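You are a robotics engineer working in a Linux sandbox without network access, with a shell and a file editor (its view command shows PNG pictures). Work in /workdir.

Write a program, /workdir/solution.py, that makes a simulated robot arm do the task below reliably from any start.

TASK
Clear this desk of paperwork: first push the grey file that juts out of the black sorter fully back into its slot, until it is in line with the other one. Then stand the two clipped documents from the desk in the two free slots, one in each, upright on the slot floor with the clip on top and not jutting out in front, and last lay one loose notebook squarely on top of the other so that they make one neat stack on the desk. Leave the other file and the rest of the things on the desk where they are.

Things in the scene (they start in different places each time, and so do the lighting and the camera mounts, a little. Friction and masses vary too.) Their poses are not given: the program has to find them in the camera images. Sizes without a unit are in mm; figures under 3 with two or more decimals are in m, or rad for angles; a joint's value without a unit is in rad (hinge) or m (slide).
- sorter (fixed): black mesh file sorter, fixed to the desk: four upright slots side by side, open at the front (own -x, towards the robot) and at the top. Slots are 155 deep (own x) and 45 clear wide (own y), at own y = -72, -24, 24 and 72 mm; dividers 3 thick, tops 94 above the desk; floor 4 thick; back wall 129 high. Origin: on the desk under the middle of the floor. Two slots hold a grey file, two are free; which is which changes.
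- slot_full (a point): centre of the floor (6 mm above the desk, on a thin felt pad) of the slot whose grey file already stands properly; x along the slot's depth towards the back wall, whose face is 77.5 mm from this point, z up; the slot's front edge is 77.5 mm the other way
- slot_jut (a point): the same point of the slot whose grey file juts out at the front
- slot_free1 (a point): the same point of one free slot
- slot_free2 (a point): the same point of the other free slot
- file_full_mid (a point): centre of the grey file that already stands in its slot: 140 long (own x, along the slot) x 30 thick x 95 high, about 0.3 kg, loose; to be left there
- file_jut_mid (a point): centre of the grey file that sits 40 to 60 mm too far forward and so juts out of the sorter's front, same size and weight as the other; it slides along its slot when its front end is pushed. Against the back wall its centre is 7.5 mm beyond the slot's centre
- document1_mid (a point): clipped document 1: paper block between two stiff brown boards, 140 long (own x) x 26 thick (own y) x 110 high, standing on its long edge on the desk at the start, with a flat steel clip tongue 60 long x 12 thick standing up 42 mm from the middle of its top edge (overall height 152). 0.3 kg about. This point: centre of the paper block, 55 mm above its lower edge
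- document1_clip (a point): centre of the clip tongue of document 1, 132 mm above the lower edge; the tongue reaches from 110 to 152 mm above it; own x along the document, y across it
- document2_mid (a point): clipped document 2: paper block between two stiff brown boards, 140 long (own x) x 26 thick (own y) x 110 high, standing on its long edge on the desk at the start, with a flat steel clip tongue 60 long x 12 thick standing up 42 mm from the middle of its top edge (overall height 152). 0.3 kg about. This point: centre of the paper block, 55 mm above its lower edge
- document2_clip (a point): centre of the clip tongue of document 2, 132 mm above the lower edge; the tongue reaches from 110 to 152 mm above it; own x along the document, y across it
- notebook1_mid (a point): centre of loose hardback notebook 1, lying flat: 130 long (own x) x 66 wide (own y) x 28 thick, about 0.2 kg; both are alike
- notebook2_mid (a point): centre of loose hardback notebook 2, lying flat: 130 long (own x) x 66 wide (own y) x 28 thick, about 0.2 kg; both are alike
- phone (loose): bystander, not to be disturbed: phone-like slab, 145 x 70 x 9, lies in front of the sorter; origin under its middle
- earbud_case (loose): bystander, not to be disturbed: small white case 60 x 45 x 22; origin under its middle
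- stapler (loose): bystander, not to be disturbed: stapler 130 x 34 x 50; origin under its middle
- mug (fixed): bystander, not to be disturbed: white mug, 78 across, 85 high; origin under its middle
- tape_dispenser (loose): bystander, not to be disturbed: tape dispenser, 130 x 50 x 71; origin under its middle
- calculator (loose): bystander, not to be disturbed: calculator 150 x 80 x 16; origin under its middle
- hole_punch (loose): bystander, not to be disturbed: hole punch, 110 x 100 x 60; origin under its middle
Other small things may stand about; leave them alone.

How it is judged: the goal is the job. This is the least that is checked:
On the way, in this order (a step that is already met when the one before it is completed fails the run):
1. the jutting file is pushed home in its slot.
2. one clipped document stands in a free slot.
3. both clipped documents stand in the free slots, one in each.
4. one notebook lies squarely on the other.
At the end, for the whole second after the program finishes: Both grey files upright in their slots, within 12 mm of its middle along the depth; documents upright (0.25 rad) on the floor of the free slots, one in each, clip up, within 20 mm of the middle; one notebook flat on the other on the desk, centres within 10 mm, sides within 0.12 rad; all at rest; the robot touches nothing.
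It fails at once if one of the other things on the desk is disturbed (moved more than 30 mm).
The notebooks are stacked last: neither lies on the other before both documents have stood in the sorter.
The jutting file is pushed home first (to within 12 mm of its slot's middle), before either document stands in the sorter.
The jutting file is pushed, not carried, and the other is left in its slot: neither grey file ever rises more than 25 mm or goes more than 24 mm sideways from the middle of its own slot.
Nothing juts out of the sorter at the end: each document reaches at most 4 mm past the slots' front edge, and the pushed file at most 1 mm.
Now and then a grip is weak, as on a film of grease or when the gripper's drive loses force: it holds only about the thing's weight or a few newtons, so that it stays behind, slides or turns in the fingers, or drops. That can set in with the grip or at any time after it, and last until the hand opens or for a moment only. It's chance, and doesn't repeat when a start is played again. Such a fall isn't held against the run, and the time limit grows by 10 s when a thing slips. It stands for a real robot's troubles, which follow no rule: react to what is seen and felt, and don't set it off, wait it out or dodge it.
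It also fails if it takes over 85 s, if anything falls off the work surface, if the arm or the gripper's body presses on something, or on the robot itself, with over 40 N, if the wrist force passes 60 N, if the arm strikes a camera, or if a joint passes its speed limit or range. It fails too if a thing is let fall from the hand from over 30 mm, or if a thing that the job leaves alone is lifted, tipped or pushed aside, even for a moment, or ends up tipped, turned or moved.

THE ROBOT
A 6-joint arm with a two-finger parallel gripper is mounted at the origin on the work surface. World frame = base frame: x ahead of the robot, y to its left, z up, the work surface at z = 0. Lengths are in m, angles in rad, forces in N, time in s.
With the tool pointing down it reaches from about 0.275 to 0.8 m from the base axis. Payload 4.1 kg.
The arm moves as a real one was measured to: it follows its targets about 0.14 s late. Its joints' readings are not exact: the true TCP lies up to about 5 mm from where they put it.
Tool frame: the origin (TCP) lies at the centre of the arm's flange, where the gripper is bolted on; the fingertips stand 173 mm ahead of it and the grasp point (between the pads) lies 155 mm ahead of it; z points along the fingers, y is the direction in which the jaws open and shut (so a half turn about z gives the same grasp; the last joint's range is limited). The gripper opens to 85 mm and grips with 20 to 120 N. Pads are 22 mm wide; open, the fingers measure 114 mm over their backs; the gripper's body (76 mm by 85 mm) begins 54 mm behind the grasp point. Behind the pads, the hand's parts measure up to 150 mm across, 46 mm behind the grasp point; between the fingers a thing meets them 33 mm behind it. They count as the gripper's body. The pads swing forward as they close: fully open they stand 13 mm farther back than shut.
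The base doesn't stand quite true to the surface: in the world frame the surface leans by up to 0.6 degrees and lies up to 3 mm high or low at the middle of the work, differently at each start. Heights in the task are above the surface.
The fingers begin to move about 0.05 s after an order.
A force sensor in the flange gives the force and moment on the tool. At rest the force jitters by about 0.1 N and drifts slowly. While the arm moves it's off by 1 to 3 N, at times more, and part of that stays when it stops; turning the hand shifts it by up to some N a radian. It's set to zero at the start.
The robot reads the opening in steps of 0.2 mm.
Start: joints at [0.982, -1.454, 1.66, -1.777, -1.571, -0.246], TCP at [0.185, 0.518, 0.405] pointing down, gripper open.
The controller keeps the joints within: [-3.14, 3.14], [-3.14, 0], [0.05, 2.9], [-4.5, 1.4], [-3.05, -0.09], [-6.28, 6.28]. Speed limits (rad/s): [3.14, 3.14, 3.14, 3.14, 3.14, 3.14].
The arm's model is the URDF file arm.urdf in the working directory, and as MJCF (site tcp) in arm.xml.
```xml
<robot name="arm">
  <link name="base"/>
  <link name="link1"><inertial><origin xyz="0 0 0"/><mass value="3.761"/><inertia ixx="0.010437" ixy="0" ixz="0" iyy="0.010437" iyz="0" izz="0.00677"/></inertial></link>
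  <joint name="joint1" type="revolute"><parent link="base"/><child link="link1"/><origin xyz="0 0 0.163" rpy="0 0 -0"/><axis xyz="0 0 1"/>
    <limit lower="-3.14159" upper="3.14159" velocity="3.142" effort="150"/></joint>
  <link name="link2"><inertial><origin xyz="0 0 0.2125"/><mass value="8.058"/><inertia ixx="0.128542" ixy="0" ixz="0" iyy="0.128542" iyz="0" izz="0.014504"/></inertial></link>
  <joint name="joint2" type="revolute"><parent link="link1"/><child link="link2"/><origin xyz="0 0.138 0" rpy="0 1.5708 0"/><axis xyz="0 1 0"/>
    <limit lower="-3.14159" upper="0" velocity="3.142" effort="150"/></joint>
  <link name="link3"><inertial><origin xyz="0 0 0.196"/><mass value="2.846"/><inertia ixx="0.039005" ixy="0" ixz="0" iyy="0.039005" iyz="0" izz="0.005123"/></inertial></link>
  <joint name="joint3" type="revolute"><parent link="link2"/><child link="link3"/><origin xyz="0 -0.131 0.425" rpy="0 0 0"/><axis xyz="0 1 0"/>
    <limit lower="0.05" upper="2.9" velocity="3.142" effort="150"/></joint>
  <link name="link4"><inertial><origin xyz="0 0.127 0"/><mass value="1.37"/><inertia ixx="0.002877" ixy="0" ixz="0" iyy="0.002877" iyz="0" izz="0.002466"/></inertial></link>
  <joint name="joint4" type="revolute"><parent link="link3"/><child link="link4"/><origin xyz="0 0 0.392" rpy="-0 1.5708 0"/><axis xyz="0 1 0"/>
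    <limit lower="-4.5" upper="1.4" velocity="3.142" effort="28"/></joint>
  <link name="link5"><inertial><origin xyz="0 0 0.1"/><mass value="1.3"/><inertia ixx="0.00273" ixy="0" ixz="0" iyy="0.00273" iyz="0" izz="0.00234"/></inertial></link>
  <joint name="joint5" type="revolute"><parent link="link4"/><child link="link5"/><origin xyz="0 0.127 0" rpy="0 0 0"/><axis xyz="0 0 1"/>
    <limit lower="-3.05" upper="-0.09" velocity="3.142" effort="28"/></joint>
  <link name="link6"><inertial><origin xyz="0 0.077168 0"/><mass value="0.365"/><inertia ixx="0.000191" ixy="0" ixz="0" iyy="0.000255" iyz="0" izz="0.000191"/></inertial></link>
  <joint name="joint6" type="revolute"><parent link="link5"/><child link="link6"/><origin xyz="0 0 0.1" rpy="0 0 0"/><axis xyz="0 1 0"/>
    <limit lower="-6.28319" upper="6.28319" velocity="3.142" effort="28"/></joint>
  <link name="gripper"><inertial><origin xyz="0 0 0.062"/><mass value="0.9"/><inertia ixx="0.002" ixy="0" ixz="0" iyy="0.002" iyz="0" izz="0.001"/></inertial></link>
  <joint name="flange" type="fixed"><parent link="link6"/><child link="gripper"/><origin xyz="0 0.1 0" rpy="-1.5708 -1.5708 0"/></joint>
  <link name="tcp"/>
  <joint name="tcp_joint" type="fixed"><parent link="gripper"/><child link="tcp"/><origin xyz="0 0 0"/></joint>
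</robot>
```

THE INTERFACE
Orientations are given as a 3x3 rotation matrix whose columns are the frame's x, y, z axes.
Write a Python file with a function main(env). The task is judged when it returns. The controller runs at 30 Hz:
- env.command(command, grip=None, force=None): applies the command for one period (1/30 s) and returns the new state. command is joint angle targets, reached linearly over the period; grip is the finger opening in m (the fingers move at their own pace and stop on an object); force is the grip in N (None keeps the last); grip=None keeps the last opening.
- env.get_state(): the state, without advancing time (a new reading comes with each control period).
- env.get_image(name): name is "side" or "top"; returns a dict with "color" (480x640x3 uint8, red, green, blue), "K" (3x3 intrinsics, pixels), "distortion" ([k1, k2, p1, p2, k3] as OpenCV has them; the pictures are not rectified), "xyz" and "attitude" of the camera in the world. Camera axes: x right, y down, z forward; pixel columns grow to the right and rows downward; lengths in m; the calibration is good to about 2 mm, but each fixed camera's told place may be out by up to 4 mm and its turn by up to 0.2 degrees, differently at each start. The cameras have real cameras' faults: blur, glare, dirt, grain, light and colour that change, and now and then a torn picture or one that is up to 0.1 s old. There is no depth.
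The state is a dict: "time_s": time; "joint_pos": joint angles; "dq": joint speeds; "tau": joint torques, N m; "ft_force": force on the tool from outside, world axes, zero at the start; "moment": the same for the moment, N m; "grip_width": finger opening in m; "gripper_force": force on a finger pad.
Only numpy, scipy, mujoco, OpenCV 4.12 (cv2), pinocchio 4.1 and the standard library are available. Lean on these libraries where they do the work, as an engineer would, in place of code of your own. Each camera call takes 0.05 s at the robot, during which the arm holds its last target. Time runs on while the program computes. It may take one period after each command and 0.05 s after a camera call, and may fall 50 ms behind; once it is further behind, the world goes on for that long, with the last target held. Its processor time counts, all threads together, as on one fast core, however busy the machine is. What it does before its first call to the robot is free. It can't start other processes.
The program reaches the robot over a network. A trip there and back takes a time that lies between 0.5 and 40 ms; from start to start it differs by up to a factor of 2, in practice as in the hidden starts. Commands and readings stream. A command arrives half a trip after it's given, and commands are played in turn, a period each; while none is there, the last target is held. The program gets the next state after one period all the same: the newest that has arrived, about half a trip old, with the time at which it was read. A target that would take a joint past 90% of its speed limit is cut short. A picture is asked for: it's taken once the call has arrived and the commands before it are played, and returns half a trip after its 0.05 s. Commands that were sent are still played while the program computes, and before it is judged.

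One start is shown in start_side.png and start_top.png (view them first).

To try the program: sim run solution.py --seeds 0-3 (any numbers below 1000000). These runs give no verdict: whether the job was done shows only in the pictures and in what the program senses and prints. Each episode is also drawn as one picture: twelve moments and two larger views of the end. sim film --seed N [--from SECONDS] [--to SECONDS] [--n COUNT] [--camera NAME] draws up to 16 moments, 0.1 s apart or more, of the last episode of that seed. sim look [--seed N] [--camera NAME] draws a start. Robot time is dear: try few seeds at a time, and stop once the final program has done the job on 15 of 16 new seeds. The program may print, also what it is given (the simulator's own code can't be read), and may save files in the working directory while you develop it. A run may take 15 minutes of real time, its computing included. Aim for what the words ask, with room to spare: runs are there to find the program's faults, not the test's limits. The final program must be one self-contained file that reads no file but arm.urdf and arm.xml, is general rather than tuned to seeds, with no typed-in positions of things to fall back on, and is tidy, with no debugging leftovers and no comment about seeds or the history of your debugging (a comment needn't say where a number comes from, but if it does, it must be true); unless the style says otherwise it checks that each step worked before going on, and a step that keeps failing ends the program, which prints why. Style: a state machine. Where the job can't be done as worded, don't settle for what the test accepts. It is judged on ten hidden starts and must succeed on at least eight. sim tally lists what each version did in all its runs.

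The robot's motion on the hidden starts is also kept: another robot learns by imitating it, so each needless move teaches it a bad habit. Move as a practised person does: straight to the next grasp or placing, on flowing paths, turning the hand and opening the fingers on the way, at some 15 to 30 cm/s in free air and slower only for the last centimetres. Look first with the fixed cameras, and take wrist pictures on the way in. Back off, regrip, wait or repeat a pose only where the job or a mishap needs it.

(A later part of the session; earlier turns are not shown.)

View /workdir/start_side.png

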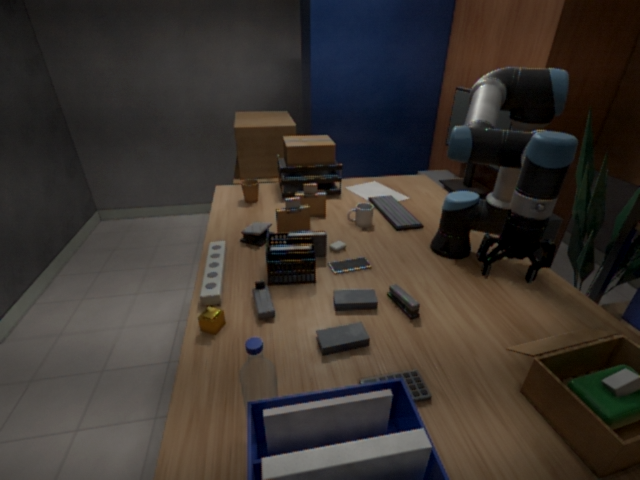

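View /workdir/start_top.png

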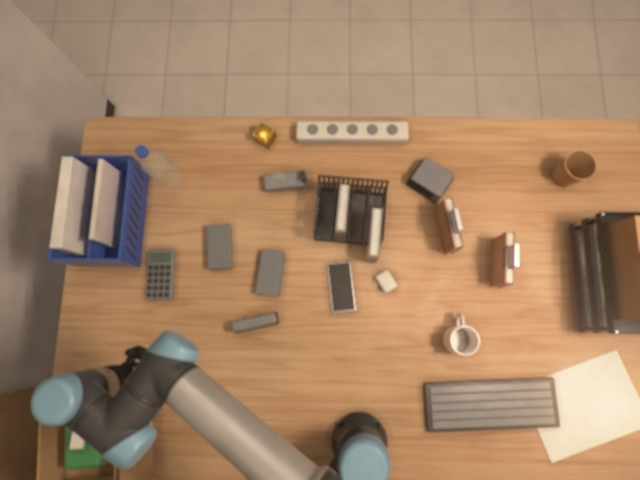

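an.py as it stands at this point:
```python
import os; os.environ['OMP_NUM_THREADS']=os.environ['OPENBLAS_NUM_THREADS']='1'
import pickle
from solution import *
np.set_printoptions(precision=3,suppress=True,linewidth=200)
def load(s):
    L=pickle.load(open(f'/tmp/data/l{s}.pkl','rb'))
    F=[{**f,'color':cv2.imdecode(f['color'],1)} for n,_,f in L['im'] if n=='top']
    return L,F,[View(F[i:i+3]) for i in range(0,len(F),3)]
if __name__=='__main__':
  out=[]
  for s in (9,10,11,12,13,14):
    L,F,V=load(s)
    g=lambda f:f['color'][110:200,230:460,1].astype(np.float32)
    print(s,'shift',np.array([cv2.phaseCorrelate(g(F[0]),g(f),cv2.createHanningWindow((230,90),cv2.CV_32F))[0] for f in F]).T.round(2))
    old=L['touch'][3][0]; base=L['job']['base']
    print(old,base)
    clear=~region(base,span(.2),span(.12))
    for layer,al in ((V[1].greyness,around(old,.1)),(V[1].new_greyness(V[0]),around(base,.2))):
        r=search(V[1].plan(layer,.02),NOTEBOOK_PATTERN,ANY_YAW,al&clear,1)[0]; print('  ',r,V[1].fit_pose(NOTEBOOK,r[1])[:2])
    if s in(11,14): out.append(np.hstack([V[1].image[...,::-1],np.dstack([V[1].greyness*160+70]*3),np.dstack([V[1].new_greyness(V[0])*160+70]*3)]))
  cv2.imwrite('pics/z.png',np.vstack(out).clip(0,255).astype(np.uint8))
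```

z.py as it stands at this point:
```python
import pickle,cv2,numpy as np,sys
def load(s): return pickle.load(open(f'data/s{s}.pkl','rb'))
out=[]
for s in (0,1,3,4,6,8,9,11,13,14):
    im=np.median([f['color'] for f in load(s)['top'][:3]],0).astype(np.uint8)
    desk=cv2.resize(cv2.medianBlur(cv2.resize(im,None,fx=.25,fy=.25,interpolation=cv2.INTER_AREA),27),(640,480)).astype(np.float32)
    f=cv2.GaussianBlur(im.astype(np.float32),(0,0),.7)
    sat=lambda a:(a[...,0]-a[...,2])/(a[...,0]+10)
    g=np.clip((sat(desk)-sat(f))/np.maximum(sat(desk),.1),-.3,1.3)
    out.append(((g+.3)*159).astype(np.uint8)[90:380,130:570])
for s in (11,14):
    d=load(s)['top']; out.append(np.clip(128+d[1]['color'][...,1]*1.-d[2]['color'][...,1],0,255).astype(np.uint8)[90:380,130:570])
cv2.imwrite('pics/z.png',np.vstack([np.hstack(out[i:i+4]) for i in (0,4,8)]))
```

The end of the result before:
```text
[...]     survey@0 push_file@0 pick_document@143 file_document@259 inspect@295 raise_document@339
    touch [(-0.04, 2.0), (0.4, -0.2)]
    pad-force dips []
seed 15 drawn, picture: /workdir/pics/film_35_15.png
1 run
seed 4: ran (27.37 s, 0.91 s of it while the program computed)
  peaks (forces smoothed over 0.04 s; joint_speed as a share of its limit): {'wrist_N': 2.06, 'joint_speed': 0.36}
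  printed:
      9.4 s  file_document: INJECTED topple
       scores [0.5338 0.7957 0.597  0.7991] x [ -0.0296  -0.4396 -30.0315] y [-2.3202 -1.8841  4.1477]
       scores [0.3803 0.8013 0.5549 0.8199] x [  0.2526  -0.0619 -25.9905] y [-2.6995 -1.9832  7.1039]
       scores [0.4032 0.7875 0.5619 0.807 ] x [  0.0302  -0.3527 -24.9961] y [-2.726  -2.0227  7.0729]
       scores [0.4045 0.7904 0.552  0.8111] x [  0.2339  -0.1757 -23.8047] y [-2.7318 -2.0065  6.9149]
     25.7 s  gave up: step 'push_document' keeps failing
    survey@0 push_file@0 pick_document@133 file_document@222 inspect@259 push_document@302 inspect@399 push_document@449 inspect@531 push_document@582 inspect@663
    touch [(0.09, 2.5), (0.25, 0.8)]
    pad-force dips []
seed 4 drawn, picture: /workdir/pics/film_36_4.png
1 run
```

```bash
cd /workdir; python3 - <<'E'
from an import *
out=[]
for s in (15,4):
    L,F,V=load(s); out.append(cv2.resize(V[1].image[100:400,40:480,::-1],None,fx=2,fy=2,interpolation=cv2.INTER_CUBIC))
cv2.imwrite('pics/z.png',np.hstack(out).clip(0,255).astype(np.uint8))
E
sed -n '/^# -* the job/,$p' solution.py
```

View /workdir/pics/z.png

```text
# ---------------------------------------------------------------- the job

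FINGER_ROOM = 0.032
DOC_GRASP = 0.139
DOC_CARRY = DOC_GRASP + FILE_TOP + 0.04
BOOK_GRASP = 0.023
BOOK_CARRY = BOOK_GRASP + 0.10
PUSH_HEIGHT, PUSH_TILT = 0.06, 0.35
PUSH_REACH = TIP_BEYOND_GRASP * np.sin(PUSH_TILT) + PAD_HALF_WIDTH * np.cos(PUSH_TILT)
RAISE_TILT = 0.65  # The hand leans this far to take a fallen document, and the rest of a right angle after it.


class Job:
    """The state machine. Each state is a method that returns the next state, or None when all is done."""

    VISITS = {"survey": 4, "push_file": 3, "pick_document": 7, "file_document": 9, "push_document": 3,
              "raise_document": 3, "pick_notebook": 6, "stack_notebook": 5, "put_down": 3, "inspect": 8}

    def __init__(self, env):
        self.env, self.arm, self.calibration = env, Arm(env), Calibration()
        self.first_view = self.sorter = None
        self.files = None       # (x, y) in the sorter of the proper file and of the one to push
        self.free_slots = []    # slots that are free at the start
        self.filed = {}         # slot -> (x, y) in the sorter of its document
        self.documents = []     # poses of those still on the desk, the next one first
        self.fallen = None      # (pose, level) of a document that lies flat
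        self.book = None        # pose of the notebook to move
        self.book_bottom = 0.0  # and the height at which it lies
        self.base = None        # pose of the notebook that stays
        self.laid_on_base = False
        self.grasp_slide = 0.0  # how far along the held thing the fingers are from its middle
        self.way_out = []       # legs that free the hand before it can rise
        self.last_held = self.arm.point  # where the hand last had hold of something

    def run(self):
        state, visits = self.survey, Counter()
        while state:
            name = state.__name__
            visits[name] += 1
            if visits[name] > self.VISITS[name]:
                raise Failure(f"step '{name}' keeps failing")
            try:
                state = state()
            except Mishap as mishap:
                self.report(f"{name}: {mishap}")
                self.last_held = self.arm.point
                state = self.put_down if self.arm.held_width else self.inspect

    def report(self, text):
        print(f"{self.arm.state['time_s']:5.1f} s  {text}")

    def look(self):
        view = View([self.env.get_image("top") for _ in range(3)])
        view.blank_out(self.arm.spine(self.arm.target))
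        return view

    def arch(self, goal, height, rise_radius=0.05, fall_radius=0.05):
        """Legs up to a height and across to above a goal."""
        legs, self.way_out = self.way_out, []
        here = legs[-1][0] if legs else self.arm.target
        if here[2] < height - 0.005:
            legs.append((at_height(here, height), FAST, rise_radius))
        return legs + [(at_height(goal, height), FAST, fall_radius)]

    def approach(self, grasp, fall_radius, speed):
        """Legs to a grasp from above. There are none to speak of if the open hand is there already."""
        if np.linalg.norm(grasp - self.arm.target) < 0.015:
            return [(self.arm.target, speed, 0)]
        return self.arch(grasp, CRUISE, 0.05, fall_radius) + [(at_height(grasp, grasp[2] + 0.024), FAST, 0), (grasp, speed, 0)]

    def grip(self, seen, thickness):
        """Grips the thing seen at a pose, and learns from where the fingers find it."""
        hand = self.arm.target
        offset = self.arm.grip(thickness)
        if offset is None:
            self.arm.release(min(thickness + FINGER_ROOM, FULL_OPENING))
            raise Mishap("the fingers did not close on the thing")
        along, across, _ = rot_z(hand[3]).T
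        self.calibration.add(seen, hand[:3] + offset * across, across)
        self.grasp_slide = (hand[:2] - self.calibration.correct(seen)[:2]) @ along[:2]
        seen[:2] -= offset * across[:2]  # The fingers have drawn it to their middle.

    def push(self, place, goal_x):
        """Pushes what stands at (x, y) in the sorter along its slot. Returns whether it was felt to get there."""
        arm, sorter = self.arm, self.calibration.correct(self.sorter)
        along, across, _ = rot_z(sorter[2]).T
        expected, distance = place[0] - FILE_HALF_LENGTH - PUSH_REACH, goal_x - place[0]
        touched, blocked = None, False

        def at(x):
            return hand_pose(sorter, (x, place[1], PUSH_HEIGHT), PUSH_TILT)

        def arrived():
            nonlocal touched, blocked
            x = to_local(sorter, arm.point)[0]
            if arm.point[2] > PUSH_HEIGHT + 0.02 or x < expected - 0.012:
                return False
            if touched is None and x < expected + 0.012 and arm.jolt[3:] @ across > 0.10:
                touched = x - 0.001
            blocked = arm.jolt[:3] @ along < -8
            return blocked or to_local(sorter, arm.target)[0] > (touched or expected) + distance - 0.003

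        ready = at(expected - 0.045)
        arm.move(self.arch(ready, CRUISE, fall_radius=0.10)
                 + [(at_height(ready, PUSH_HEIGHT + 0.025), FAST, 0), (ready, NEAR, 0.02),
                    (at(expected + distance + 0.012), PUSH, 0)], arrived, opening=0.0)
        if blocked:
            arm.halt()
        else:
            arm.move([(at((touched or expected) + distance), PUSH, 0)])
            arm.settle(0.001)
        if touched:
            self.calibration.add(to_world(self.sorter, (expected, place[1], 0)), at(touched), along)
        self.way_out = [(at_height(at(to_local(sorter, arm.target)[0] - 0.035), PUSH_HEIGHT + 0.025), FAST, 0.025)]
        return touched is not None and not blocked

    def set_down(self, goal, contact):
        """Presses on if the held thing touched early, having slid or turned. Returns whether it sits as planned."""
        arm = self.arm
        if contact is not None and arm.point[2] > goal[2] + 0.005:
            unloaded = arm.wrench[2] - arm.jolt[2]
            if arm.move([(at_height(goal, goal[2] - 0.008), TOUCH, 0)],
                        lambda: arm.wrench[2] - unloaded > 10 and arm.target[2] < arm.point[2] - 0.001):
                arm.halt()
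        self.last_held = arm.point
        print('   set', round((arm.point[2] - goal[2])*1e3,1), contact)
        return contact is not None and abs(arm.point[2] - goal[2]) < 0.007

    def stand_clear(self, points):
        """Moves to the nearest place from which the arm hides none of the points from the top camera."""
        arm = self.arm
        yaw = np.clip(arm.target[3], -1.0, 1.0)
        spots = [np.array([x, y, CRUISE, yaw, 0]) for x in np.arange(0.20, 0.61, 0.04)
                 for y in np.arange(-0.48, 0.49, 0.04) if np.hypot(x, y) > 0.33]
        spots.sort(key=lambda spot: np.linalg.norm(spot[:2] - arm.target[:2]))
        spot = next((spot for spot in spots if not self.first_view.is_blocked(points, arm.spine(spot))),
                    min(spots, key=lambda spot: spot[0] + spot[1]))
        legs = self.arch(spot, CRUISE)
        midway = (arm.target + spot) / 2
        if np.hypot(*midway[:2]) < 0.36:
            legs.insert(-1, (np.array([0.40, midway[1], CRUISE, yaw, 0]), FAST, 0.15))
        arm.move(legs)
        arm.settle(0.01)

    def next_pick(self):
        return self.pick_document if self.documents else self.pick_notebook

    # ---- states

    def survey(self):
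        view = self.first_view = self.look()
        layout, quality, _ = find_sorter(view)
        self.sorter, self.files = layout[:3], layout[3:].reshape(2, 2)
        self.free_slots = sorted(set(range(4)) - {slot_at(y) for _, y in self.files})
        # The strip in line with the sorter is left out: the phone there looks much like a notebook.
        allowed, yaws = WORK_AREA & ~region(self.sorter, span(1.0), span(0.32)), np.linspace(-0.6, 0.6, 11)
        books = find_notebooks(view, allowed, yaws, 2)
        for book in books:
            allowed &= ~region(book, span(0.20), span(0.14))
        documents = find_documents(view, allowed, yaws, 2)
        if quality < 0.45 or (len(self.free_slots), len(documents), len(books)) != (2, 2, 2):
            self.report(f"survey: sorter match {quality:.2f}, {len(self.free_slots)} free slots, "
                        f"{len(documents)} documents, {len(books)} notebooks")
            return self.survey
        self.documents, (self.book, self.base) = (
            sorted(poses, key=lambda pose: abs(to_local(self.sorter, pose)[1])) for poses in (documents, books))
        return self.push_file

    def push_file(self):
        goal_x = np.clip(self.files[0, 0] + 0.001, 0, FILE_HOME - 0.002)
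        if not self.push(self.files[1], goal_x):
            return self.inspect
        self.files[1, 0] = goal_x
        return self.next_pick()

    def pick_document(self):
        grasp = hand_pose(self.calibration.correct(self.documents[0]), (0, 0, DOC_GRASP))
        self.arm.move(self.approach(grasp, 0.045, NEAR), opening=CLIP_THICKNESS + FINGER_ROOM)
        self.grip(self.documents[0], CLIP_THICKNESS)
        return self.file_document

    def file_document(self):
        arm, sorter = self.arm, self.calibration.correct(self.sorter)
        own_y, *waiting_y = (to_local(self.sorter, pose)[1] for pose in self.documents)
        empty = [slot for slot in self.free_slots if slot not in self.filed]
        # Keeping the documents in their left-to-right order means that neither has to pass over the other.
        slot = empty[-1] if waiting_y and waiting_y[0] < own_y else empty[0]
        others_y = waiting_y + [y for _, y in self.filed.values()]
        passes_over = any((y - own_y) * (y - SLOT_Y[slot]) < 0 for y in others_y)
        height, shift = DOC_GRASP + DOC_TOP + 0.03 if passes_over else DOC_CARRY, np.zeros(2)
        for _ in range(4):
            goal = hand_pose(sorter, (self.grasp_slide + shift[0], SLOT_Y[slot] + shift[1], DOC_GRASP + SLOT_FLOOR))
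            descent = [(at_height(goal, DOC_GRASP + bottom), speed, 0) for bottom, speed in (
                (DIVIDER_TOP + 0.012, FAST), (DIVIDER_TOP - 0.010, FEEL), (SLOT_FLOOR + 0.028, NEAR),
                (SLOT_FLOOR + 0.004, FEEL), (SLOT_FLOOR - 0.014, TOUCH))]
            contact = arm.lower(self.arch(goal, height, 0.06, 0.03) + descent, below=DOC_CARRY - 0.008)
            if contact is None or arm.point[2] < DOC_GRASP + DIVIDER_TOP - 0.03:
                break
            self.report("file_document: the document came down on the sorter's rim")
            force, moment = contact.reshape(2, 3) @ rot_z(sorter[2])
            lever = (np.array([-moment[1], moment[0]]) - (GRASP_OFFSET + DOC_GRASP) * force[:2]) / force[2]
            if arm.point[2] > DOC_GRASP + BACK_WALL_TOP - 0.015:
                shift[0] -= 0.007
            else:
                shift[1] = -shift[1] or -np.sign(lever[1]) * 0.008
        else:
            raise Mishap("the document does not go into its slot")
        seated = self.set_down(goal, contact)
        arm.release(0.030)
        if not seated:
            return self.inspect
        self.filed[slot] = np.array([0, SLOT_Y[slot]])
        self.documents.pop(0)
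        return self.next_pick()

    def push_document(self):
        self.push(min(self.filed.values(), key=lambda place: place[0]), 0.0)
        return self.inspect

    def pick_notebook(self):
        arm = self.arm
        self.laid_on_base = False
        grasp = hand_pose(self.calibration.correct(self.book), (0, 0, self.book_bottom + BOOK_GRASP))
        legs = self.approach(grasp, 0.10, FEEL)
        for _ in range(3):
            contact = arm.lower(legs, below=grasp[2] + 0.04, force=6.0, opening=FULL_OPENING)
            if contact is None:
                self.grip(self.book, BOOK_WIDTH)
                return self.stack_notebook
            self.report("pick_notebook: a finger came down on the notebook")
            along, across, _ = rot_z(grasp[3]).T
            grasp[:3] += 0.008 * np.sign(contact[3:] @ along) * across
            legs = self.arch(grasp, arm.target[2] + 0.01, 0.003, 0.003) + [(grasp, FEEL, 0)]
        raise Mishap("the fingers do not get around the notebook")

    def stack_notebook(self):
        arm, base = self.arm, self.calibration.correct(self.base)
        base[2] = arm.target[3] + wrap_half_turn(base[2] - arm.target[3])
        goal = hand_pose(base, (self.grasp_slide, 0, BOOK_THICKNESS + BOOK_GRASP))
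        (x0, y0), (x1, y1) = to_local(self.sorter, arm.target), to_local(self.sorter, goal)
        legs = self.arch(goal, BOOK_CARRY if np.hypot(x1 - x0, y1 - y0) > 0.05 else goal[2] + 0.02, 0.05, 0.045)
        # A notebook from the other side of the sorter passes in front of it.
        front, side = -SLOT_HALF_DEPTH - BOOK_LENGTH / 2 - 0.035, SORTER_HALF_WIDTH + 0.08
        for y in np.sign(y0 - y1) * np.array([side, -side]):
            if (y - y0) * (y - y1) < 0 and max(x0, x1) > front:
                via = to_world(self.sorter, (min(front, x0 + (x1 - x0) * (y - y0) / (y1 - y0)), y, BOOK_CARRY))
                legs.insert(-1, (np.array([*via, arm.target[3] + (goal[3] - arm.target[3]) * (y - y0) / (y1 - y0), 0]), FAST, 0.05))
        legs += [(at_height(goal, goal[2] + above), speed, 0) for above, speed in ((0.024, FAST), (0.003, FEEL), (-0.016, TOUCH))]
        self.set_down(goal, arm.lower(legs, below=goal[2] + 0.06, force=4.0))
        arm.release(FULL_OPENING)
        self.laid_on_base = True
        return self.inspect

    def put_down(self):
        """Puts the held thing back where it was taken, for a fresh grip."""
        arm, home = self.arm, self.arm.gripped_at
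        legs = self.arch(home, arm.target[2] + 0.04, 0.02, 0.03) if np.linalg.norm(home[:2] - arm.target[:2]) > 0.04 else []
        legs += [(at_height(home, np.clip(arm.target[2], home[2], home[2] + 0.03)), NEAR, 0),
                 (at_height(home, home[2] - 0.002), FEEL, 0)]
        arm.lower(legs, below=home[2] + 0.04, force=8.0)
        arm.settle()
        arm.release(min(arm.held_width + FINGER_ROOM, FULL_OPENING))
        self.last_held = arm.point
        if home[4] or arm.point[2] > home[2] + 0.02:
            return self.inspect
        arm.move([(home, NEAR, 0)])
        return self.next_pick()

    def raise_document(self):
        """Takes a fallen document by the ends of its clip, and stands it up where it stood before."""
        arm, (clip, level) = self.arm, self.fallen
        clip, stand = self.calibration.correct(clip), self.calibration.correct(self.documents[0])
        heading = wrap_half_turn(clip[2])
        sense = np.cos(heading - clip[2])
        grasp = np.array([*clip[:2], level + 0.023, heading, sense * RAISE_TILT])
        grasp[:3] -= 0.007 * rot_z(clip[2])[:, 0]
        if arm.lower(self.approach(grasp, 0.05, FEEL), below=CRUISE - 0.03, opening=FULL_OPENING) is not None:
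            raise Mishap("the fingers do not get around the fallen document's clip")
        if arm.grip(CLIP_LENGTH, force=3 * GRIP_FORCE) is None:
            arm.release(FULL_OPENING)
            raise Mishap("the fingers did not close on the fallen document's clip")
        goal = np.array([*stand[:2], CLIP_HEIGHT + 0.007, heading + wrap_half_turn(stand[2] + np.pi / 2 - heading),
                         sense * (RAISE_TILT - np.pi / 2)])
        goal[:3] += 0.010 * sense * rot_z(goal[3])[:, 0]
        descent = [(at_height(goal, goal[2] + above), speed, 0) for above, speed in ((0.025, FAST), (0.005, FEEL), (-0.02, TOUCH))]
        arm.lower(self.arch(goal, DOC_CARRY + 0.02) + descent, below=goal[2] + 0.06)
        arm.release(FULL_OPENING)
        self.last_held = arm.point
        return self.inspect

    def inspect(self):
        """Looks at how things stand, and goes on with the first step that is not done."""
        square = np.array([(x, y, 0) for x in (-1, 0, 1) for y in (-1, 0, 1)])
        focus = self.documents[0] if self.documents else self.base
        points = [to_world(self.sorter, 0.085 * square + FILE_TOP * UP), to_world(focus, square * (0.07, 0.04, 0))]
        if not self.laid_on_base:
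            points.append(0.12 * square + self.last_held * (1, 1, 0))
        self.stand_clear(np.vstack(points))
        view = self.look()

        contents = [slot_content(view, self.sorter, slot) for slot in range(4)]
        taken = [slot for slot in self.free_slots if contents[slot][0] > (0.35 if slot in self.filed else 0.55)]
        places = measure_in_sorter(view, self.sorter, [*FILES] + [FILED_DOCUMENT] * len(taken),
                                   [contents[slot][1] for slot in [slot_at(y) for _, y in self.files] + taken])
        print('   scores',np.array([c[0] for c in contents]),'x',places[:,0]*1e3,'y',np.array([y-SLOT_Y[slot_at(y)] for y in places[:,1]])*1e3)
        if not set(self.filed) <= set(taken):
            raise Failure("a filed document is no longer seen in its slot")
        newly_filed = len(taken) > len(self.filed)
        self.files, self.filed = places[:2], dict(zip(taken, places[2:]))
        if newly_filed:
            self.documents.pop(0)
        if self.files[1, 0] < min(self.files[0, 0], 0) - 0.006:
            return self.push_file
        if any(x < DOC_LENGTH / 2 - SLOT_HALF_DEPTH for x, _ in self.filed.values()):
            return self.push_document
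        if newly_filed:
            return self.next_pick()
        return self.locate_document(view) if self.documents else self.check_stack(view)

    def locate_document(self, view):
        found = find_dropped_document(view, self.first_view, self.documents[0], self.last_held, self.sorter)
        if found is None:
            self.report("inspect: the document is not seen standing or lying flat")
            return self.inspect
        pose, level = found
        if level is None:
            self.documents[0] = pose
            return self.pick_document
        self.fallen = found
        return self.raise_document

    def check_stack(self, view):
        if not self.laid_on_base:
            loose = find_dropped_notebook(view, self.first_view, self.book, self.last_held, self.base)
            if loose is not None:
                self.book, self.book_bottom = loose, 0.0
                if np.linalg.norm(self.last_held[:2] - self.base[:2]) < 0.12:
                    self.base = view.fit_pose(NOTEBOOK, self.base).parameters
                return self.pick_notebook
            if np.linalg.norm(self.last_held[:2] - self.base[:2]) > 0.10:
                self.report("inspect: the loose notebook is not seen lying flat")
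                return self.inspect
        upper, lower = measure_stack(view, self.first_view, self.base)
        print('   stack',(upper-self.base)*1e3,(lower-self.base)*1e3)
        # The lower notebook is mostly hidden now, so its earlier pose holds unless it has clearly moved.
        if np.linalg.norm(lower[:2] - self.base[:2]) > 0.006 or abs(lower[2] - self.base[2]) > 0.08:
            self.base = lower
        offset, twist = np.linalg.norm(upper[:2] - self.base[:2]), abs(wrap_half_turn(upper[2] - self.base[2]))
        self.report(f"inspect: the upper notebook is off by {1000 * offset:.1f} mm and {twist:.3f} rad")
        if offset > 0.006 or twist > 0.07:
            self.book, self.book_bottom = upper, BOOK_THICKNESS if offset < 0.03 else 0.6 * BOOK_THICKNESS
            return self.pick_notebook
        return None


def main(env):
    job = Job(env)
    try:
        job.run()
        job.report("done")
    except Failure as failure:
        job.report(f"gave up: {failure}")
```

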